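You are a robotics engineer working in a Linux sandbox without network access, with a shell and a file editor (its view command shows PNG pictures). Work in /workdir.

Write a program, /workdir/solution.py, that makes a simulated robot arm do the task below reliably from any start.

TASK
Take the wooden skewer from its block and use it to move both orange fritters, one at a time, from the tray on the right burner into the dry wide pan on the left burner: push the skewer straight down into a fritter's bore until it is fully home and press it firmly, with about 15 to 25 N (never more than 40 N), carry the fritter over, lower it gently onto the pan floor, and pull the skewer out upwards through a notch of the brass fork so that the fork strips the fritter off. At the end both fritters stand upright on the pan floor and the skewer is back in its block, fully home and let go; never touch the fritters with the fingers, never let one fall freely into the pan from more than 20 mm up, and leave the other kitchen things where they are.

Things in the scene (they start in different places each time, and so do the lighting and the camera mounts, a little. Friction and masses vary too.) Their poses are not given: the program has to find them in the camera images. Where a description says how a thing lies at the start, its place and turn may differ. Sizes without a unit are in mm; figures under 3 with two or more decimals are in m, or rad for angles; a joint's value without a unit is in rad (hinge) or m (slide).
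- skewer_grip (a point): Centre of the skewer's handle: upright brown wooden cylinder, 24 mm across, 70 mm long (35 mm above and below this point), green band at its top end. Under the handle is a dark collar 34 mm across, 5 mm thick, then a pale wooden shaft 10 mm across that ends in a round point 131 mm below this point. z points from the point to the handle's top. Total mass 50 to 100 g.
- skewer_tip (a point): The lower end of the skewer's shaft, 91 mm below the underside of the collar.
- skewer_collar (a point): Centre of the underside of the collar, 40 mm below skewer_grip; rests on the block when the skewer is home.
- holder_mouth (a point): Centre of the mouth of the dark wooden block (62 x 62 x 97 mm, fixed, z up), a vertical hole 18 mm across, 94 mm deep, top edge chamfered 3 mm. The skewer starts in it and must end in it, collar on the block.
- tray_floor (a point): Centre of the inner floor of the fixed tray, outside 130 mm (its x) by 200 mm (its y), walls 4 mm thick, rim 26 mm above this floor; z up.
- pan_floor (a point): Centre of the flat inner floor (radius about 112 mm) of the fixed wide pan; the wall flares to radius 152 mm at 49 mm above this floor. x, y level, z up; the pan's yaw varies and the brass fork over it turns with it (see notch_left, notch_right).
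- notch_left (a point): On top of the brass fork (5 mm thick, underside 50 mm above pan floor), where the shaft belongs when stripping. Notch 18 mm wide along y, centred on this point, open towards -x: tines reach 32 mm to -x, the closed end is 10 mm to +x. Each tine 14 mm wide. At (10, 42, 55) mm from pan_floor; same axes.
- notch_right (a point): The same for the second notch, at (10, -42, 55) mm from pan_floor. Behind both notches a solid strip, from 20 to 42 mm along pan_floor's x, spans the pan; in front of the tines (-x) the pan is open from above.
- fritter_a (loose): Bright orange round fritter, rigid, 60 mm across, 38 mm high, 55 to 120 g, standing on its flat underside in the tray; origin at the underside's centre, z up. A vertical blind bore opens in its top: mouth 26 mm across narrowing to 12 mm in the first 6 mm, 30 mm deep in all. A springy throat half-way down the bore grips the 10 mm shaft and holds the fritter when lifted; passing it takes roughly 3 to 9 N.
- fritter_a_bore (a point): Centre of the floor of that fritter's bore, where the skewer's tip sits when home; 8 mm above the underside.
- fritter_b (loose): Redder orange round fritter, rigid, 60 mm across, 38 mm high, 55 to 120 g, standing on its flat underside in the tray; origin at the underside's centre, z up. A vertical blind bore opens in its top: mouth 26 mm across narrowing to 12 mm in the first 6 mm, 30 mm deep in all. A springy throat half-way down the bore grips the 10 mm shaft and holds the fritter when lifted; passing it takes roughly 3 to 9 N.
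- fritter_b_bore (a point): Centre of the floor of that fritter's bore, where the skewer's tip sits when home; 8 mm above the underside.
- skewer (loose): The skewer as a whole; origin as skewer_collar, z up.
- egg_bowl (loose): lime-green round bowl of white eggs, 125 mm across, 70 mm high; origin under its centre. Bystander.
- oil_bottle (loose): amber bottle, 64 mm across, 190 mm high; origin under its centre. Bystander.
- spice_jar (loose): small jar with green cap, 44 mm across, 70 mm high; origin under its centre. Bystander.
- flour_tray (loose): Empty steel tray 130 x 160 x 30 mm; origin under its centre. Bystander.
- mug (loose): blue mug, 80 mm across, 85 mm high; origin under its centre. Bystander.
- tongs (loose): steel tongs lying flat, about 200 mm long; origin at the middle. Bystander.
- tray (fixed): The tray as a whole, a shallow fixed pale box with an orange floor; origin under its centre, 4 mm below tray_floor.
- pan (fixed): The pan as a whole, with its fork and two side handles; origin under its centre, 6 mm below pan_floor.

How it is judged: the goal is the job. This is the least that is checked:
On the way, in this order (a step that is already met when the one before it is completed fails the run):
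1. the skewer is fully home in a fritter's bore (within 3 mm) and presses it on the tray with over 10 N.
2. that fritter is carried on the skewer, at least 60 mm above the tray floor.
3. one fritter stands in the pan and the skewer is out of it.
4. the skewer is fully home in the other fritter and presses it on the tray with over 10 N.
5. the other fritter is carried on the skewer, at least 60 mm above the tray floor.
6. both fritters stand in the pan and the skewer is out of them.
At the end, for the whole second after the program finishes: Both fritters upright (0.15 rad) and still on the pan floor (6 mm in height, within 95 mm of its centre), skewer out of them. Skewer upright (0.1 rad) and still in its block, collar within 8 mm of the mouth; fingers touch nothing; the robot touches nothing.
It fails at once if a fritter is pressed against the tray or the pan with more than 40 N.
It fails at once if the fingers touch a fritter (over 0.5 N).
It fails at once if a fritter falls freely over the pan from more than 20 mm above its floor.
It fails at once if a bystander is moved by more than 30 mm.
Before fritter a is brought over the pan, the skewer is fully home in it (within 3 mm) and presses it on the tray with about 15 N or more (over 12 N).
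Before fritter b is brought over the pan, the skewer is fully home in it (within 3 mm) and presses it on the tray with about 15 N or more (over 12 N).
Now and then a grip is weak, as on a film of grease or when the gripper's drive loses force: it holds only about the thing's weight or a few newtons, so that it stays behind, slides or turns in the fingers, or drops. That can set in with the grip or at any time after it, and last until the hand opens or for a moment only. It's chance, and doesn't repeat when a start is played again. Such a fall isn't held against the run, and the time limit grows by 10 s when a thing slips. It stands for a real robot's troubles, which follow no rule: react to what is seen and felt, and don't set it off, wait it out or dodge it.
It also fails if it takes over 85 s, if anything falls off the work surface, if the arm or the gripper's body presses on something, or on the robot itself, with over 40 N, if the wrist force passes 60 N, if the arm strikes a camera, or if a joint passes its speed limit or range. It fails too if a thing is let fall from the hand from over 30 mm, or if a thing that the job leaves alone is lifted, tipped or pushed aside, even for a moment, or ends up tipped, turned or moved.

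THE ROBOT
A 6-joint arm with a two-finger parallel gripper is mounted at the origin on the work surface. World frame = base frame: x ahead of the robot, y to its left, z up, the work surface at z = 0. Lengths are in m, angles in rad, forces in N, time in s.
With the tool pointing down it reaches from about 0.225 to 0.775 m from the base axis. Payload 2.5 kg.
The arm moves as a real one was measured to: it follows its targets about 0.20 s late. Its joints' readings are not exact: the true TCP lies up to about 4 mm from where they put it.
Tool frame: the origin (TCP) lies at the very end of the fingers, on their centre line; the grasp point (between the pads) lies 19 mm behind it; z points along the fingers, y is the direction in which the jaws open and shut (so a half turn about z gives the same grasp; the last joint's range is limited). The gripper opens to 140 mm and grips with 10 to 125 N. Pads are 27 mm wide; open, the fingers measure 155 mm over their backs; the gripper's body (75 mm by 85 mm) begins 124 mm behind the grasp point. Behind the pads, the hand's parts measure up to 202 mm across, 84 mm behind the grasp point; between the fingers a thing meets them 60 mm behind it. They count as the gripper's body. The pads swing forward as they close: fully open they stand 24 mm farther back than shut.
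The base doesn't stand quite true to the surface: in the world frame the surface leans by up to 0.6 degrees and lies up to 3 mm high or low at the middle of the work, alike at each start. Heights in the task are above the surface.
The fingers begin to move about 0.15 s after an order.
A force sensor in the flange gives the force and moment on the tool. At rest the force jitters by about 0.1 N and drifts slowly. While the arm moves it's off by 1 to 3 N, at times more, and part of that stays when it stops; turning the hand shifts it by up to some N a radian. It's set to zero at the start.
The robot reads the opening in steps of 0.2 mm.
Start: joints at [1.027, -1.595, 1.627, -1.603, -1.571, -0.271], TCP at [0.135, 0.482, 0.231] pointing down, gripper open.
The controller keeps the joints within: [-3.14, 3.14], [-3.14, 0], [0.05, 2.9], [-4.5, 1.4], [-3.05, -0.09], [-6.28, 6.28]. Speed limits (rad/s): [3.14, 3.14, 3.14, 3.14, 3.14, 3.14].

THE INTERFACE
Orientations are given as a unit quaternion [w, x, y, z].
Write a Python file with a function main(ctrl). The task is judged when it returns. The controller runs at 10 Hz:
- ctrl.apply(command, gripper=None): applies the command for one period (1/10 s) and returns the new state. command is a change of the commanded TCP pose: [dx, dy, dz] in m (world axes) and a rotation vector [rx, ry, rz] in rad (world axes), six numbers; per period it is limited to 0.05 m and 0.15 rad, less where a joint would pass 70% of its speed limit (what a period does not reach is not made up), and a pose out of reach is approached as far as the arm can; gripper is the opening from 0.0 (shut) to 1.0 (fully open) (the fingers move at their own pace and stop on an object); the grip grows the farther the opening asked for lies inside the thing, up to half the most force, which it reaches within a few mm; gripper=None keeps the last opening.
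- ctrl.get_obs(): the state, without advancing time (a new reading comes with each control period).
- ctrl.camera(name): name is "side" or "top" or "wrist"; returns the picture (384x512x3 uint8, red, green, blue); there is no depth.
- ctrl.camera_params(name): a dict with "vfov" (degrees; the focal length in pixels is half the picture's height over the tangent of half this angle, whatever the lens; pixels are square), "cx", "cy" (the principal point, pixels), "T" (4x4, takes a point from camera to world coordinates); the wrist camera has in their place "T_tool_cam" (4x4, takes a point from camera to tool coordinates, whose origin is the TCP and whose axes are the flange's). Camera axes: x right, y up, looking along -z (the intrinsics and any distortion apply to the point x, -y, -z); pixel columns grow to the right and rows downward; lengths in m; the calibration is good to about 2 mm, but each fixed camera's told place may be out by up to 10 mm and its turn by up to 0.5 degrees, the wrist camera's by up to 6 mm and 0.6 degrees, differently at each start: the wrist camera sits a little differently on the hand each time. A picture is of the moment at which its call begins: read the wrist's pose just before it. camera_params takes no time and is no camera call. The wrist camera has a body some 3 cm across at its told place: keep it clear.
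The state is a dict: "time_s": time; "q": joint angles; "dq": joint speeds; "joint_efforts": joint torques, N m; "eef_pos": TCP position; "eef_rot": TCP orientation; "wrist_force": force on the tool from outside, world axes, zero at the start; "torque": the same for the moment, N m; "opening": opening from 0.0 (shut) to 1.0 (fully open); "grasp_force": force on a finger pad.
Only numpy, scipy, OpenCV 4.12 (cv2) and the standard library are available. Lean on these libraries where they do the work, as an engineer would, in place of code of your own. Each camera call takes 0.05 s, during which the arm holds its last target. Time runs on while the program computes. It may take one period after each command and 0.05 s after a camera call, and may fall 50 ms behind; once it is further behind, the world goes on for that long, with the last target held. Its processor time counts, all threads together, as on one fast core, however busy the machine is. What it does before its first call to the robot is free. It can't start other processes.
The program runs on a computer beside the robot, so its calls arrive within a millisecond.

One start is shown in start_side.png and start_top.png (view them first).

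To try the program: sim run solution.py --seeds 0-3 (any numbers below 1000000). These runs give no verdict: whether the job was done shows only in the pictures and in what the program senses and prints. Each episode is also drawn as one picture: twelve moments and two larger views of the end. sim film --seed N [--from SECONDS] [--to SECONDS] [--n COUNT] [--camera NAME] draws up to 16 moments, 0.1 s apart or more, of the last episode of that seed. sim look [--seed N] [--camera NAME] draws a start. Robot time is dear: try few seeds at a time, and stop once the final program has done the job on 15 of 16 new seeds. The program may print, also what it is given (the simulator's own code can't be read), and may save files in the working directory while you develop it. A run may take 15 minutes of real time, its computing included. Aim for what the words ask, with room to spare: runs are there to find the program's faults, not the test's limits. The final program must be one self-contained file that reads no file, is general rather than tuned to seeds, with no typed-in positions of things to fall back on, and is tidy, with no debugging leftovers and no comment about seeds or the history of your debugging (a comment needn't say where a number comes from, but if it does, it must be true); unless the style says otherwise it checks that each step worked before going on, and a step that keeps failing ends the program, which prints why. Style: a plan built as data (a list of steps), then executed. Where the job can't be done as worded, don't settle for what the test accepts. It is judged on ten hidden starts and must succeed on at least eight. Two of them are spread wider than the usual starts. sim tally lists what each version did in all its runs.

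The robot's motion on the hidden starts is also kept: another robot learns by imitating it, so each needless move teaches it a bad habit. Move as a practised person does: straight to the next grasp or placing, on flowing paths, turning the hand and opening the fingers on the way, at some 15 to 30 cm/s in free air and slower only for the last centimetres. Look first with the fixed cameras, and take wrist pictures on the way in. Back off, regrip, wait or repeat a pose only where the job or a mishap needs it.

View /workdir/start_side.png

View /workdir/start_top.png

```bash
cd /workdir; ls -la; sim --help; sim run --help; sim look --help; sim film --help; nproc; python3 -V
```

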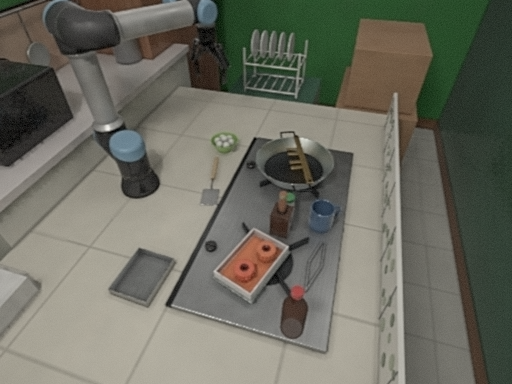

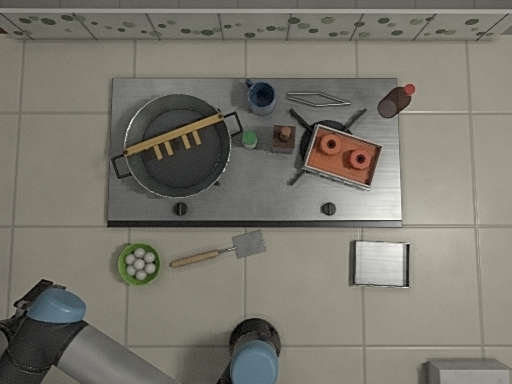

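```text
total 556
drwxr-xr-x  3 agent agent   4096 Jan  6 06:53 .
drwxr-xr-x 23 root  root    4096 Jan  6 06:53 ..
drwxr-xr-x  2 agent agent   4096 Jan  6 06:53 pics
-rw-r--r--  1 agent agent 283934 Jan  1  1970 start_side.png
-rw-r--r--  1 agent agent 269277 Jan  1  1970 start_top.png
usage: sim [-h] {run,look,film,tally} ...

positional arguments:
  {run,look,film,tally}

options:
  -h, --help            show this help message and exit
usage: sim run [-h] [--seeds SEEDS] [--film] program

positional arguments:
  program

options:
  -h, --help     show this help message and exit
  --seeds SEEDS
  --film
usage: sim look [-h] [--seed SEED] [--camera CAMERA]

options:
  -h, --help       show this help message and exit
  --seed SEED
  --camera CAMERA
usage: sim film [-h] [--seed SEED] [--from START] [--to STOP] [--n N]
                [--camera CAMERA]

options:
  -h, --help       show this help message and exit
  --seed SEED
  --from START
  --to STOP
  --n N
  --camera CAMERA
4
Python 3.13.15
```

```bash
cd /workdir; for s in 1 2 3; do sim look --seed $s; done; sim look --seed 1 --camera wrist; sim look --seed 1 --camera top;  ls -la . pics; sim tally; python3 -c "import cv2,scipy,numpy;print(cv2.__version__,scipy.__version__,numpy.__version__)"; python3 -c "import matplotlib"
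```

```text
picture: /workdir/pics/look_1.png
picture: /workdir/pics/look_2.png
picture: /workdir/pics/look_3.png
picture: /workdir/pics/look_4.png
picture: /workdir/pics/look_5.png
.:
total 556
drwxr-xr-x  3 agent agent   4096 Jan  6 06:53 .
drwxr-xr-x 23 root  root    4096 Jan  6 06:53 ..
drwxr-xr-x  2 agent agent   4096 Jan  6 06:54 pics
-rw-r--r--  1 agent agent 283934 Jan  1  1970 start_side.png
-rw-r--r--  1 agent agent 269277 Jan  1  1970 start_top.png

pics:
total 1396
drwxr-xr-x 2 agent agent   4096 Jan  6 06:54 .
drwxr-xr-x 3 agent agent   4096 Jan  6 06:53 ..
-rw-r--r-- 1 agent agent 295032 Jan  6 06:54 look_1.png
-rw-r--r-- 1 agent agent 288934 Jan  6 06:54 look_2.png
-rw-r--r-- 1 agent agent 290434 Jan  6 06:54 look_3.png
-rw-r--r-- 1 agent agent 268520 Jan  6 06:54 look_4.png
-rw-r--r-- 1 agent agent 270278 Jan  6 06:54 look_5.png
no runs yet
4.12.0 1.16.1 2.3.5
Traceback (most recent call last):
  File "<string>", line 1, in <module>
    import matplotlib
ModuleNotFoundError: No module named 'matplotlib'
```

```bash
cd /workdir; for s in 4 5 6 7 8 9 10 11; do sim look --seed $s --camera top; done; python3 -c "
import cv2,numpy as np
ims=[cv2.imread(f'pics/look_{i}.png') for i in range(1,14)]
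print([i.shape for i in ims])
cv2.imwrite('m1.png',np.vstack([np.hstack(ims[0:2]),np.hstack(ims[2:4])]))
t=ims[4:13]
cv2.imwrite('m2.png',np.vstack([np.hstack(t[i:i+3]) for i in (0,3,6)]))
"
```

View /workdir/m1.png

View /workdir/m2.png

```text
picture: /workdir/pics/look_6.png
picture: /workdir/pics/look_7.png
picture: /workdir/pics/look_8.png
picture: /workdir/pics/look_9.png
picture: /workdir/pics/look_10.png
picture: /workdir/pics/look_11.png
picture: /workdir/pics/look_12.png
picture: /workdir/pics/look_13.png
[(384, 512, 3), (384, 512, 3), (384, 512, 3), (384, 512, 3), (384, 512, 3), (384, 512, 3), (384, 512, 3), (384, 512, 3), (384, 512, 3), (384, 512, 3), (384, 512, 3), (384, 512, 3), (384, 512, 3)]
```

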